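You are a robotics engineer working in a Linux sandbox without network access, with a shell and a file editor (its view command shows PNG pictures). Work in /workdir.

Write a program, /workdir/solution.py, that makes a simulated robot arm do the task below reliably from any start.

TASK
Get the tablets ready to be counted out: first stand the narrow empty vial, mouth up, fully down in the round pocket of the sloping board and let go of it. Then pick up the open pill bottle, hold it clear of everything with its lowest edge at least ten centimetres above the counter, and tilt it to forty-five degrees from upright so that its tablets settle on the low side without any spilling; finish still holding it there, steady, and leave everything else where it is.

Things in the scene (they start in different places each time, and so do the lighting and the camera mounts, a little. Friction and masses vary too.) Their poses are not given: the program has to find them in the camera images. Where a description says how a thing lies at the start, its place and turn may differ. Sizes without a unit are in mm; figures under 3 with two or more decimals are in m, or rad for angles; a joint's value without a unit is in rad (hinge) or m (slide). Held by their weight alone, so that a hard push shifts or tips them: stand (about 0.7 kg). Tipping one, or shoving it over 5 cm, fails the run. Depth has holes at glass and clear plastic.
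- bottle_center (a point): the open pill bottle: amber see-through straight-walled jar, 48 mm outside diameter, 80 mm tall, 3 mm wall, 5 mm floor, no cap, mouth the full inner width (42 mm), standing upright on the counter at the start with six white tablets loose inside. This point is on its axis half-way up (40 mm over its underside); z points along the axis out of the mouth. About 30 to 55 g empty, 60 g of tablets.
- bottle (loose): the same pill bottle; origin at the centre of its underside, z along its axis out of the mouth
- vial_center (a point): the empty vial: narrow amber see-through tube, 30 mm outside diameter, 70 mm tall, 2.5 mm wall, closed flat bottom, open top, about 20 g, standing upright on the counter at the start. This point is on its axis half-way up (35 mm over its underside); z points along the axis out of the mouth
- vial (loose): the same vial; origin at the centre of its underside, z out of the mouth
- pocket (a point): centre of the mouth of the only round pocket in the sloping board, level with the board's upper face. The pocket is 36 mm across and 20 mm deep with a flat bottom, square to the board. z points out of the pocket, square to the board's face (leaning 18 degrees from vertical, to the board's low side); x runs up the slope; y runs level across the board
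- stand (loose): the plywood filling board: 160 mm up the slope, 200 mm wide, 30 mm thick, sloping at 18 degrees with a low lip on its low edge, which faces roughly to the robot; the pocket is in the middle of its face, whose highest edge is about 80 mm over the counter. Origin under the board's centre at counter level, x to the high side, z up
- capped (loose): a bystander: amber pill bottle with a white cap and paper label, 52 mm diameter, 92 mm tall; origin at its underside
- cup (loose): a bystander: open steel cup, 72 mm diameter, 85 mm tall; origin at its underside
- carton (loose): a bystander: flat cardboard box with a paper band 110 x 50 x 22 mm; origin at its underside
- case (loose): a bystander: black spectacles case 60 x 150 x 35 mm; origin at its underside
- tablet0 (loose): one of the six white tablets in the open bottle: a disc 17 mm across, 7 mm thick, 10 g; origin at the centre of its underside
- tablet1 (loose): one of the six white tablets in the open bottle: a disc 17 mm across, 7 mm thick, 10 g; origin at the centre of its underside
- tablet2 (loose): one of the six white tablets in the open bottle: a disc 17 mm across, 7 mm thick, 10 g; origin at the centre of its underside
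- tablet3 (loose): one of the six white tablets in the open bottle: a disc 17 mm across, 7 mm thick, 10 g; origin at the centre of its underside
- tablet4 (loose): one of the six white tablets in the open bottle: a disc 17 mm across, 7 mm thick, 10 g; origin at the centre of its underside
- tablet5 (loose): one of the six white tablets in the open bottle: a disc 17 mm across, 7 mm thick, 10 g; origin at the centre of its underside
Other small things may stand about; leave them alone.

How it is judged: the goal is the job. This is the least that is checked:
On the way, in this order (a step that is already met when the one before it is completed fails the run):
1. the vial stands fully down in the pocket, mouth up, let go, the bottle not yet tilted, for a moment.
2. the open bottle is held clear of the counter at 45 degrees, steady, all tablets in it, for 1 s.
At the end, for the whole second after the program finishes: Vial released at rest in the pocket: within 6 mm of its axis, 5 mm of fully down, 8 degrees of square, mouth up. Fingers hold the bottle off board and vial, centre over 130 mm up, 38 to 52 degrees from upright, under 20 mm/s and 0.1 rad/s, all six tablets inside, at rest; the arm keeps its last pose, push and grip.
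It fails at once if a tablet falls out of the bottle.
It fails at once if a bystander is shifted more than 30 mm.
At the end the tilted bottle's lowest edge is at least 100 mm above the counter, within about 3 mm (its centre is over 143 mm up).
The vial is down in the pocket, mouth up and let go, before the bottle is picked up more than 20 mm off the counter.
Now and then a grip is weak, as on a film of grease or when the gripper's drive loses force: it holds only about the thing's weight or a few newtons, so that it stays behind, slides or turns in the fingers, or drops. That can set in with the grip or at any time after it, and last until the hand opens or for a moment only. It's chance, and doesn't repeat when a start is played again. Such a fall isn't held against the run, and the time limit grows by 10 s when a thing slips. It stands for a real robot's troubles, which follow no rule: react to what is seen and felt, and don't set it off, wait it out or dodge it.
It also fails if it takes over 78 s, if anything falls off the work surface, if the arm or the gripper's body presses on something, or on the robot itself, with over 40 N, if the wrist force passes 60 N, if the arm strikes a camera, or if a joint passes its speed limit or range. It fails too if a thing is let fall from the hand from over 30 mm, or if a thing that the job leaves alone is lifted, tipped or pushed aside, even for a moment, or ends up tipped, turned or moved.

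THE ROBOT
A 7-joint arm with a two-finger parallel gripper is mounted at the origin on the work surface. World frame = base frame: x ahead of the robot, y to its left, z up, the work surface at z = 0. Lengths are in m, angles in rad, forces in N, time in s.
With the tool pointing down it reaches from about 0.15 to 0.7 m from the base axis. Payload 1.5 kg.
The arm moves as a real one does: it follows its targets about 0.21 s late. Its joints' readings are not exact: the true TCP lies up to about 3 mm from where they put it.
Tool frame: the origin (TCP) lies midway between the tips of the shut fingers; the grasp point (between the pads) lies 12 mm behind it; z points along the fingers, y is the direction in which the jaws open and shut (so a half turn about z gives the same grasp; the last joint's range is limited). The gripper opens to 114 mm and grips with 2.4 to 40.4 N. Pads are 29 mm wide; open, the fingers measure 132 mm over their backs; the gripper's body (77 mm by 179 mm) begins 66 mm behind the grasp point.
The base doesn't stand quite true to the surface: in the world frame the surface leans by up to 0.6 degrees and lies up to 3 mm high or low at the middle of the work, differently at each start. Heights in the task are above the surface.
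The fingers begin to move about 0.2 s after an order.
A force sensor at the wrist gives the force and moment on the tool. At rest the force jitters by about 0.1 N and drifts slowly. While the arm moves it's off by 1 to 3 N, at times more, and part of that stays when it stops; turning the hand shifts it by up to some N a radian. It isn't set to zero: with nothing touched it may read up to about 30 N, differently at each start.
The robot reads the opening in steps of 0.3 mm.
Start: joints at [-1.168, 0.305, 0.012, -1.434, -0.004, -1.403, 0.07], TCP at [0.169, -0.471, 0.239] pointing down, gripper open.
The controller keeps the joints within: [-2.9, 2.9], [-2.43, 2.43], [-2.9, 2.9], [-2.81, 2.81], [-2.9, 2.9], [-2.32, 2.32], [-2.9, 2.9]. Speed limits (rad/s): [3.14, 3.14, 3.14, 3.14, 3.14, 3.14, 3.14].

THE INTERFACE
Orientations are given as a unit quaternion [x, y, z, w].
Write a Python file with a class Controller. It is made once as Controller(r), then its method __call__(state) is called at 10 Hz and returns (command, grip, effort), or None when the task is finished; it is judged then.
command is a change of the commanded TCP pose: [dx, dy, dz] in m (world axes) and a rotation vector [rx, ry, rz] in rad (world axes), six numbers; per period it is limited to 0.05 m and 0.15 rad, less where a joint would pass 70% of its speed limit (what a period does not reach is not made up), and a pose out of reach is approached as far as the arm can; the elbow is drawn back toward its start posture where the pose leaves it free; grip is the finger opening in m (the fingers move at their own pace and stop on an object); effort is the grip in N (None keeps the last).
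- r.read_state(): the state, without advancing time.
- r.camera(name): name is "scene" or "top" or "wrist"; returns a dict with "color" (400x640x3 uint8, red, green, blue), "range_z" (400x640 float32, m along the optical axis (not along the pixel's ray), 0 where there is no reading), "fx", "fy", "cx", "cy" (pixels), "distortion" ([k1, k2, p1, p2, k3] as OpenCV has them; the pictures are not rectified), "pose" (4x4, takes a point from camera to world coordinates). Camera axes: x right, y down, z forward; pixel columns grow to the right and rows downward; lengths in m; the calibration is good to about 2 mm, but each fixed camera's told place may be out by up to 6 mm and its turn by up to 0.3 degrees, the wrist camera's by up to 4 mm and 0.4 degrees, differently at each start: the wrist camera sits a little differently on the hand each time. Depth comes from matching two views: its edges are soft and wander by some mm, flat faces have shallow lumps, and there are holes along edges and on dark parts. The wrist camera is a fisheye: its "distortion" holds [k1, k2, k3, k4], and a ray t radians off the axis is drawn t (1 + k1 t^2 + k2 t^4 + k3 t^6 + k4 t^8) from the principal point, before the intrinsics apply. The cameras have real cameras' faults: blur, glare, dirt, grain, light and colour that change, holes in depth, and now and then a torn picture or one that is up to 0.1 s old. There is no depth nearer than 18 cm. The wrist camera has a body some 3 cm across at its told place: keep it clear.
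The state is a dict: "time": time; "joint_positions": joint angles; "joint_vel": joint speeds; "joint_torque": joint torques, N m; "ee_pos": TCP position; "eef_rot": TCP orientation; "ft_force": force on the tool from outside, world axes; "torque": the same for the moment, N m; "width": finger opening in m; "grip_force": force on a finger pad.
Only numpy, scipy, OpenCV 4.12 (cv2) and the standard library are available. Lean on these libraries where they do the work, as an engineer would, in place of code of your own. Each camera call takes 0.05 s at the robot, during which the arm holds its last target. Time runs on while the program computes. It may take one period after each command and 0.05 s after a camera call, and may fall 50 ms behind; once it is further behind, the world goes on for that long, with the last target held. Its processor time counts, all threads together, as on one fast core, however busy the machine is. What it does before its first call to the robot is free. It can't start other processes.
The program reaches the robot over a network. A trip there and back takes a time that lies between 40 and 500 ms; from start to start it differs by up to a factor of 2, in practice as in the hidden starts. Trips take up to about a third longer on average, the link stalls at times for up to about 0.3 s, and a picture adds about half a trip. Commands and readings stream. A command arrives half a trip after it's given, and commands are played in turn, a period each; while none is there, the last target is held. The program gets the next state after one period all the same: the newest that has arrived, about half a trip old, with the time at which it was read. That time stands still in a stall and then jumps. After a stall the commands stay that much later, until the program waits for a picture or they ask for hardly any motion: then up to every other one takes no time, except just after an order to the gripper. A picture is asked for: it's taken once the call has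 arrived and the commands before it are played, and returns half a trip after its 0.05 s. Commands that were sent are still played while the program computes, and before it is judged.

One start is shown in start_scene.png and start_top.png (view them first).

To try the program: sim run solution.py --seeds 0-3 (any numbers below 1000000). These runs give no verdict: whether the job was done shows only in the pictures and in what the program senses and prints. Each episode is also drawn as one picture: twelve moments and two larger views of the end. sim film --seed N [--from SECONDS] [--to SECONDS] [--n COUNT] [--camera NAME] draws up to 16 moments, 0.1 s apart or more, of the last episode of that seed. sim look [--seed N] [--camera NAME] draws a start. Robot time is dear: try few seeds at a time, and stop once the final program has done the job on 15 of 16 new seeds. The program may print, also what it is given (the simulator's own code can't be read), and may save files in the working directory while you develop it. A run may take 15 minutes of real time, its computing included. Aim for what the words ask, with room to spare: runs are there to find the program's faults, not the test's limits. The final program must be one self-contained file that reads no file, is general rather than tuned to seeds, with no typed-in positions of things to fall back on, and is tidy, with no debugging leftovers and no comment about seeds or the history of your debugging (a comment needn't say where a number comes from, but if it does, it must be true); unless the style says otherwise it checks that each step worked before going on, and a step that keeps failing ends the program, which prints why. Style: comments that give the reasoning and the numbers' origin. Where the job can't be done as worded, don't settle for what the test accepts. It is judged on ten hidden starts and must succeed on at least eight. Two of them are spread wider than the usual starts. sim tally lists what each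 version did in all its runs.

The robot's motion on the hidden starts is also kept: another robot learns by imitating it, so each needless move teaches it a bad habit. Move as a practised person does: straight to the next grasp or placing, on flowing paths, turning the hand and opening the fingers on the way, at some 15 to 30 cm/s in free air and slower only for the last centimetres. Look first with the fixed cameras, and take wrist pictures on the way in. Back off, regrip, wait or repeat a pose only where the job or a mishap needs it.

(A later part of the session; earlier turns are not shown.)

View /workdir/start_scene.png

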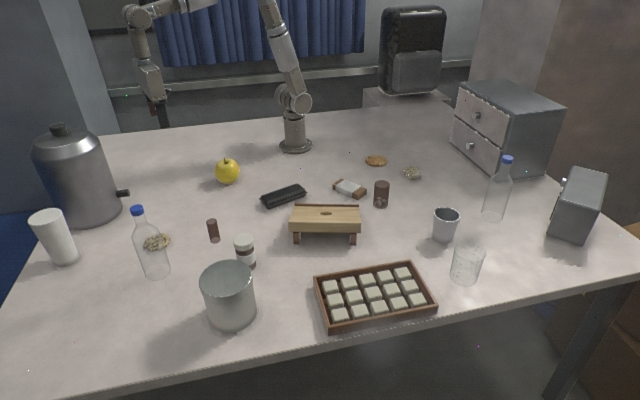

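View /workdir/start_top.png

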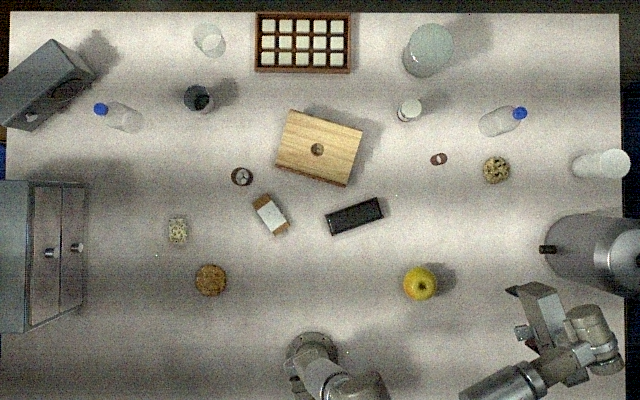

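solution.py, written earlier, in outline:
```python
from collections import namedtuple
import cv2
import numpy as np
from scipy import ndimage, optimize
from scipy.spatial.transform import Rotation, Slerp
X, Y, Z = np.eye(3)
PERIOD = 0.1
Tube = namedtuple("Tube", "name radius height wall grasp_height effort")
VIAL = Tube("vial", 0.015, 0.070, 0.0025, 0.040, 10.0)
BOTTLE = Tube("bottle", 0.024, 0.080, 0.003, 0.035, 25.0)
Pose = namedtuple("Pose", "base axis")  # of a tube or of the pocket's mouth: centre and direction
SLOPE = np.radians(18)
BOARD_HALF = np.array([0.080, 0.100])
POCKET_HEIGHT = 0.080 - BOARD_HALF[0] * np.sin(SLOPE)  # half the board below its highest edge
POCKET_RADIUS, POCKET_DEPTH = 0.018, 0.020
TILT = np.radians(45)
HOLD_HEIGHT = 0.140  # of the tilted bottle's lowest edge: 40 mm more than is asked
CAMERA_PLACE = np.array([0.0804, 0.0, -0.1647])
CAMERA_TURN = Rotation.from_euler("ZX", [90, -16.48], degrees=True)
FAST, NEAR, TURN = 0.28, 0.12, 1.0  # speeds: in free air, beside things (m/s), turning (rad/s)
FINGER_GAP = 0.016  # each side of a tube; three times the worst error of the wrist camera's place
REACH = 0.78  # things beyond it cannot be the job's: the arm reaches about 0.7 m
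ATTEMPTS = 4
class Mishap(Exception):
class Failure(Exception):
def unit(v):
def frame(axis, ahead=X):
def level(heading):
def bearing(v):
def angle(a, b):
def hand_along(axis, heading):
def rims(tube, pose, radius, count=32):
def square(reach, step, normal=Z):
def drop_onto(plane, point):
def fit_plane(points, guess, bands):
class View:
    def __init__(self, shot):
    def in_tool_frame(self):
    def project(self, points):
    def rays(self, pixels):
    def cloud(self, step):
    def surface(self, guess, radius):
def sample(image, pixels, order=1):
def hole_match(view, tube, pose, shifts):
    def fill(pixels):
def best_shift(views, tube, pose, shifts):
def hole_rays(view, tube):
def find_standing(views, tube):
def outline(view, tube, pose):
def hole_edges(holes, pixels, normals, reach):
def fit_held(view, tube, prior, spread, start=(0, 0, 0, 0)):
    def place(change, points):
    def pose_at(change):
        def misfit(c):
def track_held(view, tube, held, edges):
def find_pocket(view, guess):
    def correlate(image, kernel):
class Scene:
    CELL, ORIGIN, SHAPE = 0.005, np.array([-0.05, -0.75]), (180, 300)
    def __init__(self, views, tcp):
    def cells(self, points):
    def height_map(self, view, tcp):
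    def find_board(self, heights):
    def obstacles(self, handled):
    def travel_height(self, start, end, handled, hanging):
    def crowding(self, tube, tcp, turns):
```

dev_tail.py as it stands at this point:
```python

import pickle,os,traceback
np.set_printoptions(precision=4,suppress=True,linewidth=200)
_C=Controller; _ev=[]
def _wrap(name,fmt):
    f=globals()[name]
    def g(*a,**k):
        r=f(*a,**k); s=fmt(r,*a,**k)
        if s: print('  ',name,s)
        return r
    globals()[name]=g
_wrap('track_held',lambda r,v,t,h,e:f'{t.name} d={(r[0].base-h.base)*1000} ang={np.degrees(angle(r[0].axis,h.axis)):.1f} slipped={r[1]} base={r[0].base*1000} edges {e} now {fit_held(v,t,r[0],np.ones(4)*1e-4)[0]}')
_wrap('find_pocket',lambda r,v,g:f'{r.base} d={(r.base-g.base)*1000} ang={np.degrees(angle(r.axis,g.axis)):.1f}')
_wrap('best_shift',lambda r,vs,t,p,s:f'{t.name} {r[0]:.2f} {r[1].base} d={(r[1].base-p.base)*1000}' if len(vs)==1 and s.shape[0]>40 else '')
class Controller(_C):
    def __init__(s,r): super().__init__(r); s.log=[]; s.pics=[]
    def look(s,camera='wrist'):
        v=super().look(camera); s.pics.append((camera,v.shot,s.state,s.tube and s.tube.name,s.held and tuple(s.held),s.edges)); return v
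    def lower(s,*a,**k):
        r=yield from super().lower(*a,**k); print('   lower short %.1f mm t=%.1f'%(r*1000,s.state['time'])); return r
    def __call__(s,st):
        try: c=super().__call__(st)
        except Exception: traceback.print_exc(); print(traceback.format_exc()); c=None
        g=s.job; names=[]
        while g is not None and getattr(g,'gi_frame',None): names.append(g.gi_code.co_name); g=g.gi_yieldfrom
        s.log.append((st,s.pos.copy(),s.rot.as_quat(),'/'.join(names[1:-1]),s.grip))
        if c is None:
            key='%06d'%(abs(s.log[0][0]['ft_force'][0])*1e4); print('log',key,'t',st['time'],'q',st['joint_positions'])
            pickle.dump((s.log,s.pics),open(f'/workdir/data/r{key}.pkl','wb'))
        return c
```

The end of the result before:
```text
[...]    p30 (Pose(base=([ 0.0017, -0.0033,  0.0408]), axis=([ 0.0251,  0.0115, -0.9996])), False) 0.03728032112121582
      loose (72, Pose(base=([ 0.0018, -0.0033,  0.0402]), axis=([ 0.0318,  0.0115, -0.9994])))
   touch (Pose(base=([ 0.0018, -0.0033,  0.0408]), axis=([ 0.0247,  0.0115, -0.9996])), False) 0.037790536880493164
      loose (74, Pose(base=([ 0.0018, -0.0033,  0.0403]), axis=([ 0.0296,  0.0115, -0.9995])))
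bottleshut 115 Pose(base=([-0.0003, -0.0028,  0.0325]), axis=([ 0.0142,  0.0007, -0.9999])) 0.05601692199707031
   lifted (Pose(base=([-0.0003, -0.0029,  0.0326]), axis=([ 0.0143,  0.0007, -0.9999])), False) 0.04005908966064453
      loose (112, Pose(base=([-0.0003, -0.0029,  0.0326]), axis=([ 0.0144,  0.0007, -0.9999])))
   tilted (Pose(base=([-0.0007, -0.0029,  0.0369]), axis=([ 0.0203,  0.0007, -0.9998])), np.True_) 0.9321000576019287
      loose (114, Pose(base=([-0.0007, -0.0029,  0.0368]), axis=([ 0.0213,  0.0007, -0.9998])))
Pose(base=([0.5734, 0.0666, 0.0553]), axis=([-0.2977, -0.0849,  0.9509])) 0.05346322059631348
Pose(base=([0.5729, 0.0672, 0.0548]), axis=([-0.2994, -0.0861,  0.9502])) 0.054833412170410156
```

```bash
cd /workdir; cat solution.py dev_tail.py > dev.py; sim run dev.py --seeds 0-3
```

```text
seed 0: ran (22.44 s, 0.28 s of it while the program computed)
  peaks (forces smoothed over 0.04 s; joint_speed as a share of its limit): {'wrist_N': 11.66, 'joint_speed': 0.22}
  printed:
       best_shift vial 0.92 [0.4185 0.2941 0.0061] d=[-3.5    -1.0001  0.005 ]
       track_held vial d=[-0.1601  0.0247  0.0409] ang=0.1 slipped=False base=[ 2.5287  0.3773 40.0694] edges 70 now 69
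       find_pocket [0.5919 0.0996 0.0582] d=[-8.0958 -1.7098  2.8778] ang=0.9
       lower short -1.5 mm t=11.4
       best_shift vial 0.94 [0.5966 0.0965 0.0388] d=[-1.4287 -1.5328 -0.331 ]
       best_shift bottle 0.91 [ 0.5105 -0.218   0.0031] d=[-2.5    1.5    0.011]
       track_held bottle d=[-0.0822 -0.1806  0.0756] ang=0.1 slipped=False base=[ 0.7293  0.3654 35.8127] edges 113 now 106
    done
    log 071601 t 20.925 q [ 0.1591  0.6556 -0.2083 -1.4051 -0.6169 -1.441   0.5635]
seed 1: ran (11.81 s, 0.16 s of it while the program computed)
  peaks (forces smoothed over 0.04 s; joint_speed as a share of its limit): {'wrist_N': 6.78, 'joint_speed': 0.21}
  printed:
       best_shift vial 0.87 [0.5028 0.3596 0.0016] d=[ 5.9996 -1.9998 -0.071 ]
       track_held vial d=[-0.1228 -0.0447  0.0339] ang=0.1 slipped=False base=[ 2.1882 -3.3853 41.5414] edges 72 now 68
       find_pocket [0.5729 0.0672 0.0548] d=[ 1.9092 -4.0371 -0.4986] ang=0.2
       lower short 17.5 mm t=10.4
    stopped: the vial met the pocket's rim
    log 021655 t 10.45 q [ 0.1851  0.3806 -0.0449 -1.8191  0.0847 -0.5977 -0.1815]
seed 2: ran (23.22 s, 0.15 s of it while the program computed)
  peaks (forces smoothed over 0.04 s; joint_speed as a share of its limit): {'wrist_N': 6.3, 'joint_speed': 0.29}
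  printed:
       best_shift vial 0.91 [0.4964 0.3357 0.0022] d=[-6.     -0.4999 -0.024 ]
       track_held vial d=[-0.0908  0.3605 -0.059 ] ang=0.0 slipped=False base=[ 2.4382  0.5004 39.7196] edges 76 now 65
       find_pocket [ 0.6041 -0.0158  0.0532] d=[-8.084  -0.699  -2.0344] ang=0.6
       lower short -4.1 mm t=11.8
       best_shift vial 0.92 [ 0.6074 -0.0174  0.0334] d=[-2.8532 -0.0707 -0.9243]
       best_shift bottle 0.90 [ 0.572  -0.2142 -0.0014] d=[-4.      2.      0.0048]
       track_held bottle d=[-0.1105 -0.275   0.0632] ang=0.1 slipped=False base=[-0.1434  0.1058 35.5165] edges 108 now 104
    done
    log 005329 t 21.6083 q [ 0.1198  0.7536 -0.1538 -1.2222 -0.6388 -1.4828  0.5063]
seed 3: ran (24.13 s, 0.36 s of it while the program computed)
  peaks (forces smoothed over 0.04 s; joint_speed as a share of its limit): {'wrist_N': 12.99, 'joint_speed': 0.19}
  printed:
       best_shift vial 0.89 [0.3706 0.3983 0.    ] d=[-0.5     6.9999  0.0381]
       track_held vial d=[-0.085  -0.003   0.0326] ang=0.1 slipped=False base=[ 2.1529 -0.2837 41.8874] edges 76 now 75
       find_pocket [0.5925 0.0873 0.0553] d=[-2.3639  2.5173  0.0266] ang=1.1
       lower short -1.4 mm t=12.1
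       best_shift vial 0.93 [0.5981 0.0882 0.0361] d=[-0.9456  0.5071 -0.3144]
       best_shift bottle 0.90 [ 0.4157 -0.3948 -0.0019] d=[-1.4999  2.5001 -0.0044]
       track_held bottle d=[ 1.067  -0.0386  1.0142] ang=0.6 slipped=False base=[ 2.1458 -0.6092 36.1173] edges 113 now 106
    done
    log 065654 t 22.3917 q [-0.2074  0.7011 -0.2268 -1.3385 -0.6032 -1.4487  0.5316]
seed 0 drawn, picture: /workdir/pics/film_22_0.png
seed 1 drawn, picture: /workdir/pics/film_22_1.png
seed 2 drawn, picture: /workdir/pics/film_22_2.png
seed 3 drawn, picture: /workdir/pics/film_22_3.png
4 run
```

```bash
cd /workdir; cat > lg.py <<'E'
import pickle,sys
from solution import *
np.set_printoptions(precision=1,suppress=True,linewidth=200)
log,pics=pickle.load(open(f'data/r{sys.argv[1]}.pkl','rb')); a,b=map(float,sys.argv[2:4])
f0=None
for st,p,q,tag,g in log:
  if a<=st['time']<=b:
    if f0 is None: f0=st['ft_force']
    R=Rotation.from_quat(q).inv()
    print('%.2f'%st['time'],tag,p*1000,'err(tool)',R.apply(st['ee_pos']-p)*1000,'F',R.apply(st['ft_force']-f0),'w %.1f %.1f'%(st['width']*1000,st['grip_force']))
E
cat > sh.py <<'E'
import pickle,sys
from solution import *
im=[]
for key in sys.argv[1:]:
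 log,pics=pickle.load(open(f'data/r{key}.pkl','rb'))
 for cam,shot,st,tn,held,e in pics[2:]:
  v=View(shot); c=np.ascontiguousarray(v.color[...,::-1])
  if tn and cam=='wrist':
    h=v.in_tool_frame()
    for p in h.project(rims(VIAL if tn=='vial' else BOTTLE,Pose(*held),.015 if tn=='vial' else .024)).reshape(-1,2): cv2.circle(c,tuple(np.rint(p).astype(int)),1,(0,255,0),-1)
  cv2.putText(c,'%s %.1f'%(key,st['time']),(5,25),0,.8,(0,0,255),2); im.append(cv2.resize(c,(480,300),interpolation=cv2.INTER_AREA))
im+=[im[0]*0]*(-len(im)%3)
cv2.imwrite('pics/a.png',np.vstack([np.hstack(im[i:i+3]) for i in range(0,len(im),3)]))
E
python3 lg.py 021655 8 11; echo; python3 lg.py 005329 8.3 13.5;  python3 sh.py 021655 005329
```

View /workdir/pics/a.png

View /workdir/pics/film_22_1.png

```text
8.01 insert/move [516.8  66.3 169.2] err(tool) [ 19.8 -79.3  -2. ] F [0. 0. 0.] w 29.9 10.0
8.11 insert/move [519.   57.6 164.2] err(tool) [ 15.8 -62.   -9.5] F [0.5 0.6 0.5] w 29.9 10.0
8.20 insert/move [520.9  54.6 158.7] err(tool) [ 12.  -42.3 -15.9] F [0.4 0.2 1.5] w 29.9 10.0
8.31 insert/move [522.4  55.  153.8] err(tool) [  7.7 -21.5 -19.5] F [-0.2  0.9  0.1] w 29.9 10.0
8.40 insert/move [523.2  55.2 151.2] err(tool) [  5.6 -11.  -18.8] F [0.8 2.  0.7] w 29.9 10.0
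8.51 insert/move [523.3  55.2 150.9] err(tool) [  4.4  -4.5 -15.1] F [0.2 1.7 0.5] w 29.9 10.0
8.61 insert/settle/wait [523.3  55.2 150.9] err(tool) [ 3.9 -4.  -9.7] F [0.2 0.5 1.2] w 29.9 10.0
8.70 insert/settle/wait [523.3  55.2 150.9] err(tool) [ 3.3 -5.  -5.5] F [0.1 1.3 1.1] w 29.9 10.0
8.81 insert/move [526.   55.5 148. ] err(tool) [ 1.  -4.1 -6.3] F [0.4 1.5 0.8] w 29.9 10.0
9.05 insert/move [531.3  55.9 142. ] err(tool) [ -2.8  -2.3 -11.8] F [0.3 1.3 0.9] w 29.9 10.0
9.15 insert/move [539.4  56.6 133.1] err(tool) [ -7.2  -3.2 -22.1] F [0.5 1.2 0.3] w 29.9 10.0
9.25 insert/move [545.9  57.3 124.8] err(tool) [-10.5  -3.8 -29.3] F [0.8 0.9 0.3] w 29.9 10.0
9.35 insert/move [550.5  57.9 117.1] err(tool) [-12.3  -2.7 -31.8] F [-0.6  1.6  0.3] w 29.9 10.0
9.45 insert/move [553.1  58.5 110.3] err(tool) [ -8.6  -1.5 -31. ] F [-0.   0.8  0.6] w 29.9 10.0
9.55 insert/move [555.   59.1 104.3] err(tool) [ -4.3  -0.9 -28.3] F [0.8 0.9 0.6] w 29.9 10.0
9.65 insert/move [556.2  59.4 100.5] err(tool) [ -1.3  -0.4 -23.5] F [0.4 1.7 0.8] w 29.9 10.0
9.75 insert/move [556.7  59.6  99. ] err(tool) [  0.3  -0.3 -17.3] F [0.4 1.3 0.3] w 29.9 10.0
9.84 insert/lower/lower [558.5  60.1  93.3] err(tool) [  1.4  -0.2 -17.2] F [0.4 1.6 0.4] w 29.9 10.0
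9.95 insert/lower/lower [559.5  60.4  89.9] err(tool) [  2.5  -0.2 -15.5] F [0.1 1.3 1. ] w 29.9 10.0
10.05 insert/lower/lower [560.5  60.7  86.6] err(tool) [  3.4  -0.1 -15.5] F [0.9 1.2 0.3] w 29.9 10.0
10.15 insert/lower/lower [561.6  61.   83.3] err(tool) [  4.3  -0.  -15. ] F [0.6 1.4 0.1] w 29.9 10.0
10.25 insert/lower/lower [562.6  61.3  80. ] err(tool) [  3.8  -0.1 -14.2] F [0.4 1.3 0.4] w 29.9 10.0
10.35 insert/lower/lower [559.5  60.4  90. ] err(tool) [ 3.8  0.1 -0.9] F [-0.2  1.1 -7.8] w 29.9 10.0
10.45  [559.5  60.4  90. ] err(tool) [4.6 0.3 2.3] F [ 0.2  1.2 -5.7] w 29.9 10.0

8.35 insert/move [555.7  13.7 168.9] err(tool) [-34.3 -84.3 -15.8] F [0. 0. 0.] w 28.6 3.7
8.45 insert/move [559.3   3.3 163.9] err(tool) [-29.4 -67.6 -21. ] F [1.3 1.7 0.8] w 28.6 3.7
8.55 insert/move [561.9  -1.7 158.5] err(tool) [-21.3 -48.  -24.3] F [ 0.8 -0.1  0.4] w 28.6 3.7
8.65 insert/move [563.6  -2.1 153.2] err(tool) [-12.3 -27.9 -25.2] F [0.4 1.5 0.2] w 28.6 3.7
8.75 insert/move [564.5  -2.3 150.2] err(tool) [ -5.4 -15.4 -24.1] F [1.  0.7 0.6] w 28.6 3.7
8.85 insert/move [564.8  -2.4 149.5] err(tool) [ -1.8  -7.2 -18.4] F [ 0.2  1.2 -0.4] w 28.6 3.7
8.95 insert/settle/wait [564.8  -2.4 149.5] err(tool) [ -0.3  -3.5 -11.7] F [-0.1  1.   0.2] w 28.6 3.7
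9.05 insert/move [566.5  -3.2 146. ] err(tool) [ -0.6  -1.8 -10.2] F [ 0.5  1.  -0. ] w 28.6 3.7
9.34 insert/move [570.1  -4.8 139. ] err(tool) [ -1.6  -1.6 -12.7] F [ 0.5  0.6 -0.1] w 28.6 3.7
9.44 insert/move [575.4  -7.1 128.6] err(tool) [ -3.8  -3.3 -24. ] F [ 0.6  0.8 -0.2] w 28.6 3.7
9.54 insert/move [579.6  -8.8 119.5] err(tool) [ -5.   -5.5 -32.3] F [0.1 0.1 0.1] w 28.6 3.7
9.64 insert/move [582.8  -9.9 111.6] err(tool) [ -4.4  -4.1 -36. ] F [ 0.9  1.3 -0.2] w 28.6 3.7
9.74 insert/move [584.9 -10.4 105. ] err(tool) [ -2.9  -2.7 -34.8] F [0.7 0.8 0.3] w 28.6 3.7
9.84 insert/move [586.6 -10.8  99.7] err(tool) [ -1.5  -1.5 -30.8] F [0.4 0.9 0.1] w 28.6 3.7
9.94 insert/move [587.6 -11.   96.7] err(tool) [ -0.4  -0.7 -24.7] F [0.3 1.3 0.3] w 28.6 3.7
10.04 insert/move [587.9 -11.1  95.8] err(tool) [  0.2  -0.3 -17.4] F [ 0.3  0.4 -0.4] w 28.6 3.7
10.14 insert/lower/lower [589.8 -11.5  90.1] err(tool) [  0.4  -0.3 -16.7] F [0.3 0.7 0.3] w 28.6 3.7
10.24 insert/lower/lower [590.8 -11.8  86.8] err(tool) [  0.5  -0.3 -15.1] F [ 0.3  1.2 -0.1] w 28.6 3.7
10.34 insert/lower/lower [591.9 -12.   83.5] err(tool) [  0.6  -0.5 -15.5] F [ 0.4  0.7 -0.3] w 28.6 3.7
10.44 insert/lower/lower [593.  -12.3  80.2] err(tool) [  0.8  -0.6 -15.2] F [ 0.4  0.7 -0.1] w 28.6 3.7
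10.54 insert/lower/lower [594.1 -12.5  76.9] err(tool) [  0.7  -0.6 -14.7] F [0.3 0.6 0.1] w 28.6 3.7
10.64 insert/lower/lower [595.2 -12.8  73.5] err(tool) [  0.7  -0.5 -14.4] F [0.5 0.5 0.4] w 28.6 3.7
10.74 insert/lower/lower [595.5 -12.9  72.4] err(tool) [  0.7  -0.5 -12. ] F [0.4 0.5 0. ] w 28.6 3.7
10.84 insert/lower/lower [595.9 -13.   71.3] err(tool) [ 0.7 -0.5 -9.6] F [ 0.3  1.1 -0. ] w 28.6 3.7
10.94 insert/lower/lower [596.3 -13.1  70.1] err(tool) [ 0.6 -0.5 -7.4] F [ 0.4  0.9 -0.1] w 28.6 3.7
11.04 insert/lower/lower [596.6 -13.2  69. ] err(tool) [ 0.6 -0.5 -6. ] F [ 0.4  0.6 -0.2] w 28.6 3.7
11.14 insert/lower/lower [597.  -13.2  67.8] err(tool) [ 0.7 -0.5 -5.5] F [0.2 0.6 0. ] w 28.6 3.7
11.24 insert/lower/lower [597.4 -13.3  66.7] err(tool) [ 0.7 -0.5 -5.2] F [ 0.3  0.8 -0.3] w 28.6 3.7
11.34 insert/lower/lower/wait [597.4 -13.3  66.7] err(tool) [ 0.8 -0.5 -4. ] F [ 0.2  0.8 -0.5] w 28.6 3.7
11.44 insert/lower/lower/wait [597.4 -13.3  66.7] err(tool) [ 1.  -0.5 -2.9] F [ 0.4  0.9 -0.6] w 28.6 3.7
11.53 insert/lower/lower/wait [597.4 -13.3  66.7] err(tool) [ 0.9 -0.5 -1.8] F [ 0.4  0.8 -0.4] w 28.6 3.7
11.64 insert/lower/lower/wait [597.4 -13.3  66.7] err(tool) [ 0.8 -0.5 -0.9] F [ 0.3  0.5 -0.5] w 28.6 3.7
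11.74 insert/lower/lower [597.4 -13.3  66.7] err(tool) [ 0.7 -0.5 -0.6] F [ 0.4  0.7 -0.7] w 28.6 3.7
11.84 insert/let_go/wait [597.4 -13.3  66.7] err(tool) [ 0.7 -0.5 -0.4] F [ 0.5  0.7 -0.5] w 28.6 3.7
11.94 insert/let_go/wait [597.4 -13.3  66.7] err(tool) [ 0.7 -0.5 -0.4] F [ 0.6  0.8 -0.6] w 28.6 3.7
12.04 insert/let_go/wait [597.4 -13.3  66.7] err(tool) [ 0.7 -0.5 -0.3] F [ 0.5  0.9 -0.6] w 28.6 3.7
12.14 insert/let_go/wait [597.4 -13.3  66.7] err(tool) [ 0.6 -0.6 -0.3] F [ 0.5  0.7 -0.3] w 29.0 0.0
12.24 insert/let_go/wait [597.4 -13.3  66.7] err(tool) [ 0.5 -0.6 -0.2] F [ 0.6  0.7 -0.1] w 36.5 0.0
12.34 insert/move [595.8 -13.   71.4] err(tool) [ 0.5 -0.6  4.9] F [ 0.5  0.7 -0.2] w 47.4 0.0
12.44 insert/move [592.7 -12.2  80.9] err(tool) [ 0.5 -0.7 14.9] F [ 0.6  0.7 -0.1] w 58.2 0.0
12.54 insert/move [588.1 -11.1  95.2] err(tool) [ 0.5 -0.8 29.9] F [ 0.5  0.7 -0.3] w 61.5 0.0
12.64 insert/move [584.5 -10.3 106.2] err(tool) [-0.6 -0.6 41.3] F [ 0.3  0.9 -0. ] w 61.9 0.0
12.73 insert/move [582.4  -9.8 112.5] err(tool) [-1.1  0.3 43.3] F [1.3 0.6 0.4] w 61.9 0.0
12.84 insert/move [581.9  -9.7 114.1] err(tool) [-1.3  1.1 33.8] F [ 0.8 -0.5 -0.2] w 61.9 0.0
12.94 pick/move [581.9  -9.7 118.6] err(tool) [-3.4  0.7 26. ] F [ 0.1  0.7 -0.6] w 61.9 0.0
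13.23 pick/move [581.8 -13.5 124.6] err(tool) [-4.2 -5.  11.6] F [ 0.4  0.5 -0.2] w 61.9 0.0
13.33 pick/move [581.6 -21.8 131.6] err(tool) [ -8.5 -12.5  16.3] F [0.3 0.6 0.1] w 61.9 0.0
13.43 pick/move [581.2 -34.4 139.8] err(tool) [-14.6 -23.8  20.9] F [0.1 0.6 0.3] w 62.2 0.0
```

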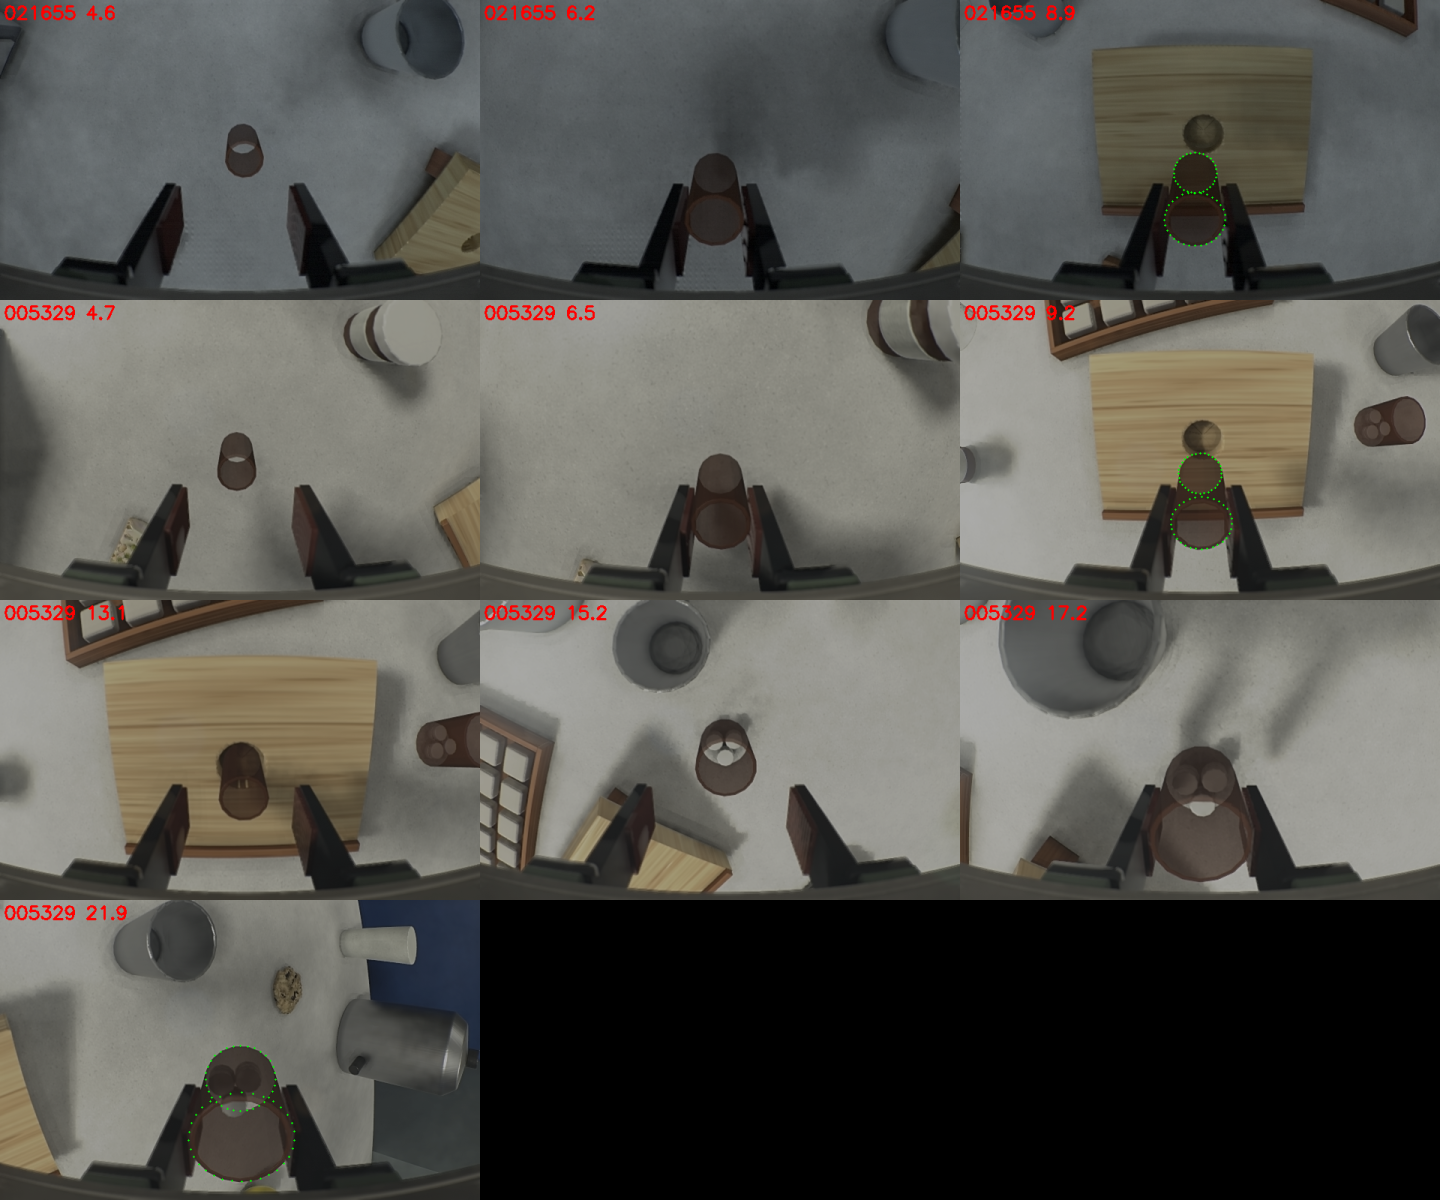

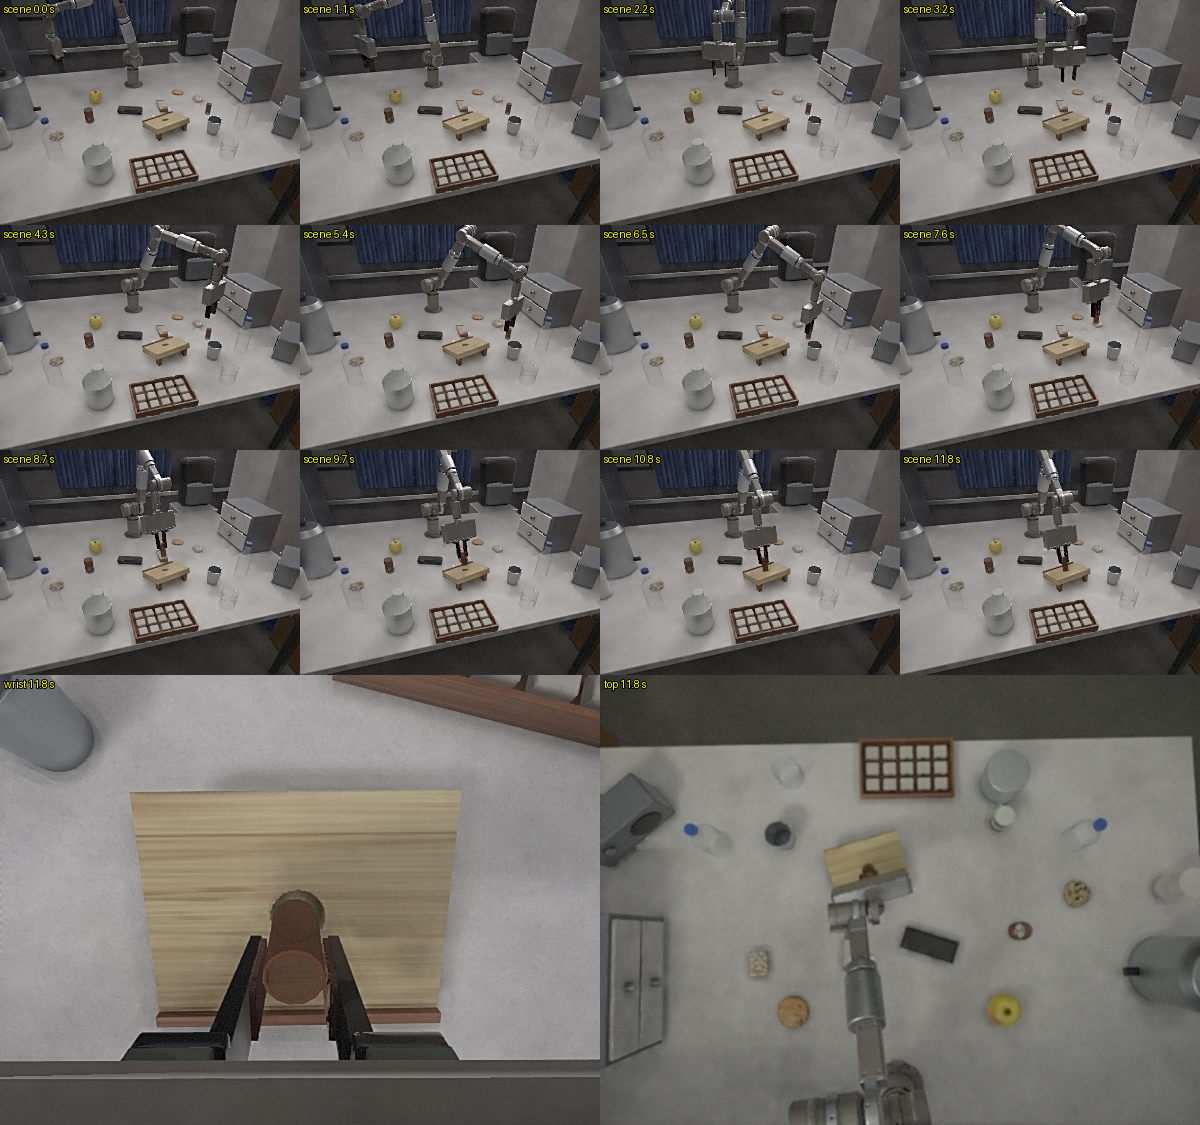

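```bash
cd /workdir; python3 - <<'E'
import pickle
from solution import *
np.set_printoptions(precision=1,suppress=True,linewidth=200)
for key,a,b in (('021655',8.2,10.5),('071601',8.6,11.6),('065654',9,12.2)):
  log,pics=pickle.load(open(f'data/r{key}.pkl','rb')); print(key)
  for (st,p,q,tag,g),nx in zip(log,log[1:]):
    if a<st['time']<b:
      R=Rotation.from_quat(q).inv()
      print('%.2f'%st['time'],tag[7:13],R.apply(st['ee_pos']-p)*1000,R.apply((Rotation.from_quat(st['eef_rot'])*R).as_rotvec())*1000,(nx[0]['joint_positions']-st['joint_positions'])*1000)
E
```

```text
021655
8.31 move [  7.7 -21.5 -19.5] [  3.8 -26.6 -24.2] [-17.5  -1.3  -7.7 -16.4  12.6  28.5 -19.7]
8.40 move [  5.6 -11.  -18.8] [  1.8 -12.6 -11.7] [-12.4   0.8  -3.7 -14.7   9.9  27.8 -14.9]
8.51 move [  4.4  -4.5 -15.1] [ 0.7  0.2 -4.2] [-4.9  6.2  2.4 -8.6  5.5 18.3 -7.3]
8.61 settle [ 3.9 -4.  -9.7] [ 2.7  4.1 -4.6] [ 1.8  6.1 -0.4 -4.9  2.1 11.  -2.5]
8.70 settle [ 3.3 -5.  -5.5] [ 3.6  4.2 -6.7] [-1.6  4.6 -1.  -2.8  0.8  6.9 -1.6]
8.81 move [ 1.  -4.1 -6.3] [ 2.3  3.5 -5.3] [-3.9  3.4 -1.3 -1.7  0.6  4.5 -0.7]
9.05 move [ -2.8  -2.3 -11.8] [-0.4  2.4 -0.9] [-0.8  1.5 -0.  -0.   0.2  1.5 -0.4]
9.15 move [ -7.2  -3.2 -22.1] [-1.7  1.8 -0.8] [-1.1  6.1  0.1  0.   1.4  4.7 -1.5]
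9.25 move [-10.5  -3.8 -29.3] [-2.3  0.1 -0.5] [-3.9 13.3  0.6  0.8  2.3  8.9 -2.8]
9.35 move [-12.3  -2.7 -31.8] [-3.  -3.7  1.6] [-5.5 19.8  3.7  6.4  3.4 14.8 -4.1]
9.45 move [ -8.6  -1.5 -31. ] [-2.6 -2.1  2. ] [-4.7 21.4  4.4  7.   3.6 15.9 -4.1]
9.55 move [ -4.3  -0.9 -28.3] [-1.5 -0.4  1.4] [-3.8 19.4  3.6  4.3  2.8 16.1 -3.2]
9.65 move [ -1.3  -0.4 -23.5] [-0.7  0.8  1.1] [-2.4 16.2  2.8  1.2  2.2 15.6 -2.2]
9.75 move [  0.3  -0.3 -17.3] [-0.2  1.4  0.9] [-1.3 12.   1.9 -0.   1.4 12.8 -1.3]
9.84 lower/ [  1.4  -0.2 -17.2] [0.  2.3 0.7] [-1.  10.3  1.6  0.   1.1 11.7 -1. ]
9.95 lower/ [  2.5  -0.2 -15.5] [0.  3.7 0.4] [-0.6  6.9  1.   0.   0.7  8.7 -0.6]
10.05 lower/ [  3.4  -0.1 -15.5] [-0.2  5.5  0.3] [-0.6  8.   1.2 -0.1  0.8  9.6 -0.6]
10.15 lower/ [  4.3  -0.  -15. ] [-0.3  6.9  0.2] [-0.6  7.6  1.  -2.   0.7  8.5 -0.5]
10.25 lower/ [  3.8  -0.1 -14.2] [-0.1  5.9  0.2] [-0.5  5.2  0.3 -0.9  0.4  7.6 -3.4]
10.35 lower/ [ 3.8  0.1 -0.9] [-0.7  7.3 -2.5] [-0.6  6.2  0.9 -0.5  0.2  9.1 -0.3]
071601
8.64 move [-1.  -1.3 -7.8] [-0.7 -1.  -0.9] [-2.1  4.6 -0.  -3.2 -2.6  7.8  2.5]
8.93 move [ -2.7  -1.7 -12.1] [-5.8 -1.6 -0.7] [ 0.1  0.5 -0.  -0.4 -0.3  1.4  0. ]
9.03 move [ -5.5  -3.5 -22.6] [-10.2  -3.4  -2.7] [-0.9  2.6  1.6 -1.3  0.5  5.8 -0.7]
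9.12 move [ -7.4  -5.8 -30.2] [-10.7  -4.3  -5.3] [-7.4  6.8  1.2 -2.9  0.2 13.1 -4.4]
9.22 move [ -6.3  -4.9 -33.2] [-10.4  -3.1  -5.9] [-10.9  11.2   1.3  -4.5   3.   20.3  -5.9]
9.32 move [ -4.1  -3.2 -32.2] [-7.5 -2.1 -3.8] [-11.1  13.2   1.3  -4.7   2.6  22.3  -5.6]
9.43 move [ -2.1  -1.4 -28. ] [-4.9 -1.1 -1.7] [-9.1 13.1  1.3 -4.2  1.7 20.6 -3.7]
9.53 move [ -0.6  -0.3 -21.8] [-2.9 -0.2 -0.1] [-6.7 11.7  1.1 -3.5  0.8 16.8 -1.7]
9.62 move [  0.1   0.6 -14.4] [-2.1 -0.1  1.3] [-4.4  8.1  0.5 -2.2 -0.1 11.8 -0.6]
9.72 lower/ [  0.9   1.2 -15.3] [-1.6  0.6  2.4] [-2.4  6.8  0.6 -1.8  0.   9.2 -0. ]
9.82 lower/ [  0.9   1.2 -14.6] [-1.   0.7  2.5] [-0.7  4.7  0.6 -1.2  0.   6.1  0. ]
9.93 lower/ [  0.6   0.6 -15.3] [-0.4  0.5  1.6] [ 0.2  4.1  0.3 -0.8 -0.1  5.9  0. ]
10.03 lower/ [  0.5  -0.4 -16.6] [0.8 1.2 0.1] [ 0.7  6.3  0.5 -1.5  0.   7.5  0. ]
10.12 lower/ [ -0.4  -1.7 -16.5] [ 1.6  0.6 -2.5] [-2.   6.4  0.5 -1.3 -0.9  7.7  0.3]
10.22 lower/ [ -0.3  -1.6 -16.2] [ 1.3  0.7 -2.9] [-2.6  6.3  0.1 -1.2 -0.5  7.5  0.7]
10.32 lower/ [ -0.1  -1.  -13.7] [ 0.7  0.7 -1.6] [-2.3  6.1 -0.  -1.  -0.5  7.3  0.6]
10.43 lower/ [  0.2  -0.5 -11.3] [ 0.3  0.9 -0.7] [-2.1  6.2  0.3 -0.9 -0.4  7.2  0.5]
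10.53 lower/ [ 0.3 -0.4 -8.9] [ 0.2  0.9 -0.2] [-1.6  5.4  0.3 -0.8 -0.3  6.1  0.4]
10.62 lower/ [ 0.3 -0.3 -7. ] [-0.   0.7 -0. ] [-1.1  3.7  0.1 -0.4 -0.3  4.4  0.3]
10.72 lower/ [ 0.4 -0.2 -6.1] [0.  0.8 0.2] [-0.7  2.7  0.1 -0.3 -0.2  3.3  0.2]
10.82 lower/ [ 0.4 -0.2 -5.8] [0.1 0.9 0.3] [-0.5  2.4  0.  -0.3 -0.1  2.8  0.1]
10.93 lower/ [ 0.5 -0.3 -4.4] [0.1 1.  0.2] [-0.2  1.1 -0.1  0.2 -0.7  1.4 -0.4]
11.03 lower/ [ 0.8 -0.4 -3.9] [ 0.1  1.7 -0.7] [-0.2  0.6 -0.2  0.2 -0.9  2.3  0.2]
11.12 lower/ [ 1.5 -0.6 -3.6] [ 0.9  3.5 -1. ] [-0.3  0.6 -0.1  0.2 -0.8  2.2  1. ]
11.22 lower/ [ 2.1 -0.7 -3.4] [ 1.6  5.1 -0.3] [-0.1  0.2 -0.   0.  -0.3  1.   0.4]
11.32 lower/ [ 2.4 -0.9 -1. ] [ 2.   5.8 -0.1] [-0.1  0.  -0.  -0.  -0.1  0.2  0. ]
11.43 let_go [ 2.4 -0.9 -1. ] [ 2.  6. -0.] [-0.   0.  -0.  -0.  -0.   0.1  0. ]
11.53 let_go [ 2.4 -0.9 -1. ] [ 2.   6.  -0.1] [-0. -0.  0.  0.  0. -0.  0.]
065654
9.05 move [ -2.7  -7.9 -16.5] [  3.6  -4.8 -17.3] [-9.4 10.7 -0.7 -3.4  2.5 17.3 -0. ]
9.15 settle [ -1.   -3.8 -10.1] [ 1.9 -1.7 -7.4] [-5.6  8.   0.  -3.   0.8 12.2  0. ]
9.25 move [-1.5 -1.1 -8.9] [-0.3 -2.6 -2.6] [-7.9  6.6  5.9 -3.5 -0.6 11.8  1.8]
9.57 move [ -3.4   0.3 -11.9] [-1.2 -5.4  0.2] [-0.8  0.3  1.  -0.2 -0.6  0.8  0.2]
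9.67 move [ -6.8   1.  -23. ] [ -3.  -11.4  -0.7] [-1.7  2.6  1.6 -0.3 -0.3  4.2  0.1]
9.77 move [ -8.6   1.4 -31.5] [ -4.  -14.4  -1.2] [-3.1  7.4  2.5 -0.6 -0.  10.5 -0. ]
9.87 move [ -8.4   1.5 -36. ] [ -4.3 -14.1  -1.3] [-4.6 13.7  3.4 -0.7  0.2 18.5 -0. ]
9.97 move [ -6.    1.2 -35.7] [ -3.9 -10.2  -1. ] [-5.4 17.3  3.9 -0.9  1.9 22.2 -1.2]
10.07 move [ -3.6   0.6 -32.2] [-2.5 -6.4 -0.5] [-5.1 17.1  3.7 -1.1  1.6 21.7 -1.2]
10.17 move [ -1.7   0.2 -26.3] [-1.4 -3.2 -0.2] [-4.4 15.1  3.2 -1.5  1.1 18.9 -0.8]
10.27 move [ -0.5  -0.1 -19.1] [-0.7 -1.2 -0. ] [-3.6 12.7  2.8 -1.8  0.6 15.6 -0.4]
10.37 lower/ [  0.   -0.2 -18. ] [-0.4 -0.2  0.1] [-2.8  9.6  2.3 -1.5  0.2 11.7 -0.1]
10.47 lower/ [  0.2  -0.2 -16. ] [-0.2  0.3  0.1] [-2.1  6.2  1.8 -1.  -0.   7.7  0. ]
10.57 lower/ [  0.4  -0.3 -16. ] [-0.   0.7  0.2] [-2.   6.5  1.8 -0.8 -0.   8.3 -0. ]
10.67 lower/ [  0.7  -0.4 -15.9] [0.3 1.5 0.1] [-2.1  7.4  1.8 -1.2  0.   8.2  0. ]
10.77 lower/ [  0.6  -0.4 -15.2] [0.4 1.1 0.1] [-1.9  6.9  1.7 -0.9 -0.   7.8 -0. ]
10.87 lower/ [  0.5  -0.4 -14.9] [ 0.5  1.  -0. ] [-1.8  6.6  1.5 -0.7 -0.   7.4  0. ]
10.97 lower/ [  0.5  -0.5 -12.4] [ 0.6  1.  -0. ] [-1.7  6.5  1.5 -0.6 -0.4  7.2  0.4]
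11.07 lower/ [  0.5  -0.5 -10.1] [ 0.4  1.1 -0. ] [-1.6  6.4  1.4 -0.6 -0.4  6.9  0.4]
11.17 lower/ [ 0.5 -0.4 -7.8] [0.3 1.  0. ] [-1.4  5.   1.2 -0.5 -0.4  5.3  0.4]
11.27 lower/ [ 0.4 -0.4 -6.2] [0.2 0.8 0. ] [-1.1  3.4  1.  -0.2 -0.4  3.8  0.4]
11.37 lower/ [ 0.5 -0.4 -5.6] [0.2 0.9 0.1] [-0.9  2.6  0.9 -0.2 -0.4  3.   0.3]
11.47 lower/ [ 0.5 -0.4 -5.3] [0.2 1.1 0.1] [-0.8  2.3  0.8 -0.2 -0.4  2.6  0.3]
11.57 lower/ [ 0.5 -0.4 -4. ] [0.2 1.1 0.1] [-0.3  0.8  0.2  0.3 -1.   1.7  0.4]
11.67 lower/ [ 1.1 -0.4 -3.7] [-0.1  2.5 -0.3] [ 0.4  0.3 -0.1  0.1 -0.8  0.2  0.9]
11.77 lower/ [ 1.2 -0.4 -3.6] [-0.5  2.6 -0.4] [-0.5  0.7  0.4  0.1 -0.6  3.1  0.7]
11.87 lower/ [ 2.1 -0.5 -3.3] [-0.2  5.1 -0.2] [-0.2 -0.   0.3 -0.  -0.4  0.   0.4]
11.97 lower/ [ 2.1 -0.5 -1. ] [-0.3  5.2 -0.2] [-0.2 -0.   0.3  0.  -0.3 -0.1  0.3]
12.07 let_go [ 2.1 -0.5 -1. ] [-0.3  5.1 -0.2] [-0.3  0.1  0.4  0.  -0.4  0.5  0.4]
12.17 let_go [ 2.3 -0.5 -0.9] [-0.3  5.6 -0.2] [-0.3  0.   0.4  0.  -0.4  0.5  0.4]
```

```bash
cd /workdir; python3 - <<'E'
import pickle
from solution import *
im=[]
for key in ('021655','005329','065654','071601'):
  log,pics=pickle.load(open(f'data/r{key}.pkl','rb'))
  s=pics[2][1]; c=s['color'][150:260,280:360,::-1]; c=np.clip(c*(200/np.median(c)),0,255).astype(np.uint8); d=s['range_z'][150:260,280:360]
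  dd=cv2.applyColorMap(np.clip((d-np.median(d[d>0]))/.02*127+127,0,255).astype(np.uint8),cv2.COLORMAP_TURBO); dd[d==0]=0
  im.append(cv2.resize(np.vstack([c,dd]),None,fx=4,fy=4,interpolation=0))
cv2.imwrite('pics/a.png',np.hstack(im))
E
```

View /workdir/pics/a.png

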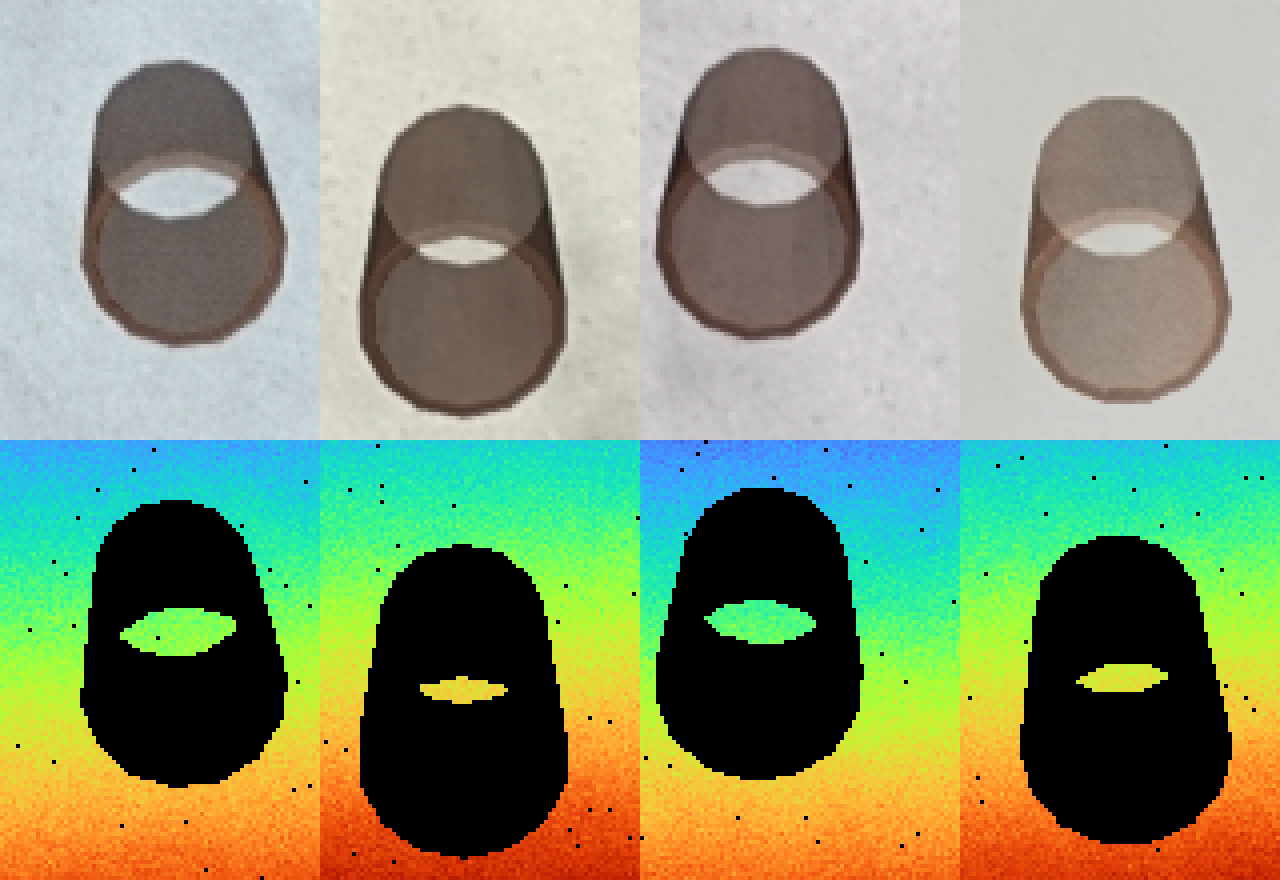

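```bash
cd /workdir; cat > lay_tail.py <<'E'

_D=Controller
class Controller(_D):
    def run(s):
        yield from s.survey()
        yield from s.pick(VIAL, bearing(s.scene.tubes[VIAL].base))
        p=s.scene.tubes[VIAL].base; h=bearing(p); R0=s.rot
        side=level(h-np.copysign(np.pi/2,h)); ax=unit(Z+side*.9)
        pos,rot=s.carrying(Pose(p+Z*.018-side*.02,ax),h)
        yield from s.move((s.pos+.05*Z,s.rot,.1),(pos+.03*Z,rot,.1),(pos,rot,.1)); yield from s.wait(4)
        yield from s.let_go(VIAL); yield from s.wait(8); yield from s.move((s.pos+.1*Z,rot,.1),(p+side*.02+Z*.12,R0,.1)); yield from s.wait(5); s.look()
        yield from s.move((p+side*.02+Z*.07,R0,.1)); yield from s.wait(5); s.look()
        yield from s.move((p+side*.1+Z*.12,R0,.1)); yield from s.wait(5); s.look()
        yield from s.move((p-side*.06+Z*.12,R0,.1)); yield from s.wait(5); s.look()
        print('mouth toward',s.rot.inv().apply(side))
E
cat solution.py dev_tail.py lay_tail.py > lay.py; sim run lay.py --seeds 3-3; python3 - <<'E'
import pickle
from solution import *
log,pics=pickle.load(open('data/r065654.pkl','rb'))
im=[]
for p in pics[-4:]:
  s=p[1]; v=View(s); r=hole_rays(v,VIAL); px=v.project(v.t+r); u,w=px[np.linalg.norm(px-[320,200],axis=1).argmin()]
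  c=cv2.getRectSubPix(s['color'],(160,110),(u,w))[...,::-1]; c=np.clip(c*(200/np.median(c)),0,255).astype(np.uint8); hh=cv2.getRectSubPix(v.holes,(160,110),(u,w))
  im.append(cv2.resize(np.hstack([c,np.dstack([hh*255]*3).astype(np.uint8)]),None,fx=3.5,fy=3.5,interpolation=cv2.INTER_CUBIC))
cv2.imwrite('pics/a.png',np.vstack(im))
E
```

View /workdir/pics/a.png

```text
seed 3: ran (20.56 s, 0.18 s of it while the program computed)
  peaks (forces smoothed over 0.04 s; joint_speed as a share of its limit): {'wrist_N': 1.4, 'joint_speed': 0.35}
  printed:
       best_shift vial 0.89 [0.3706 0.3983 0.0001] d=[-0.5     6.9999  0.0393]
    mouth toward [0.0129 0.9999 0.0054]
    done
    log 065654 t 18.9917 q [ 0.9593  0.481   0.0503 -1.5048 -0.0317 -1.1549  0.2092]
seed 3 drawn, picture: /workdir/pics/film_23_3.png
1 run
Traceback (most recent call last):
  File "<stdin>", line 6, in <module>
  File "/workdir/solution.py", line 139, in project
    return pixels.reshape(points.shape[:-1] + (2,))
           ^^^^^^^^^^^^^^
AttributeError: 'NoneType' object has no attribute 'reshape'
```

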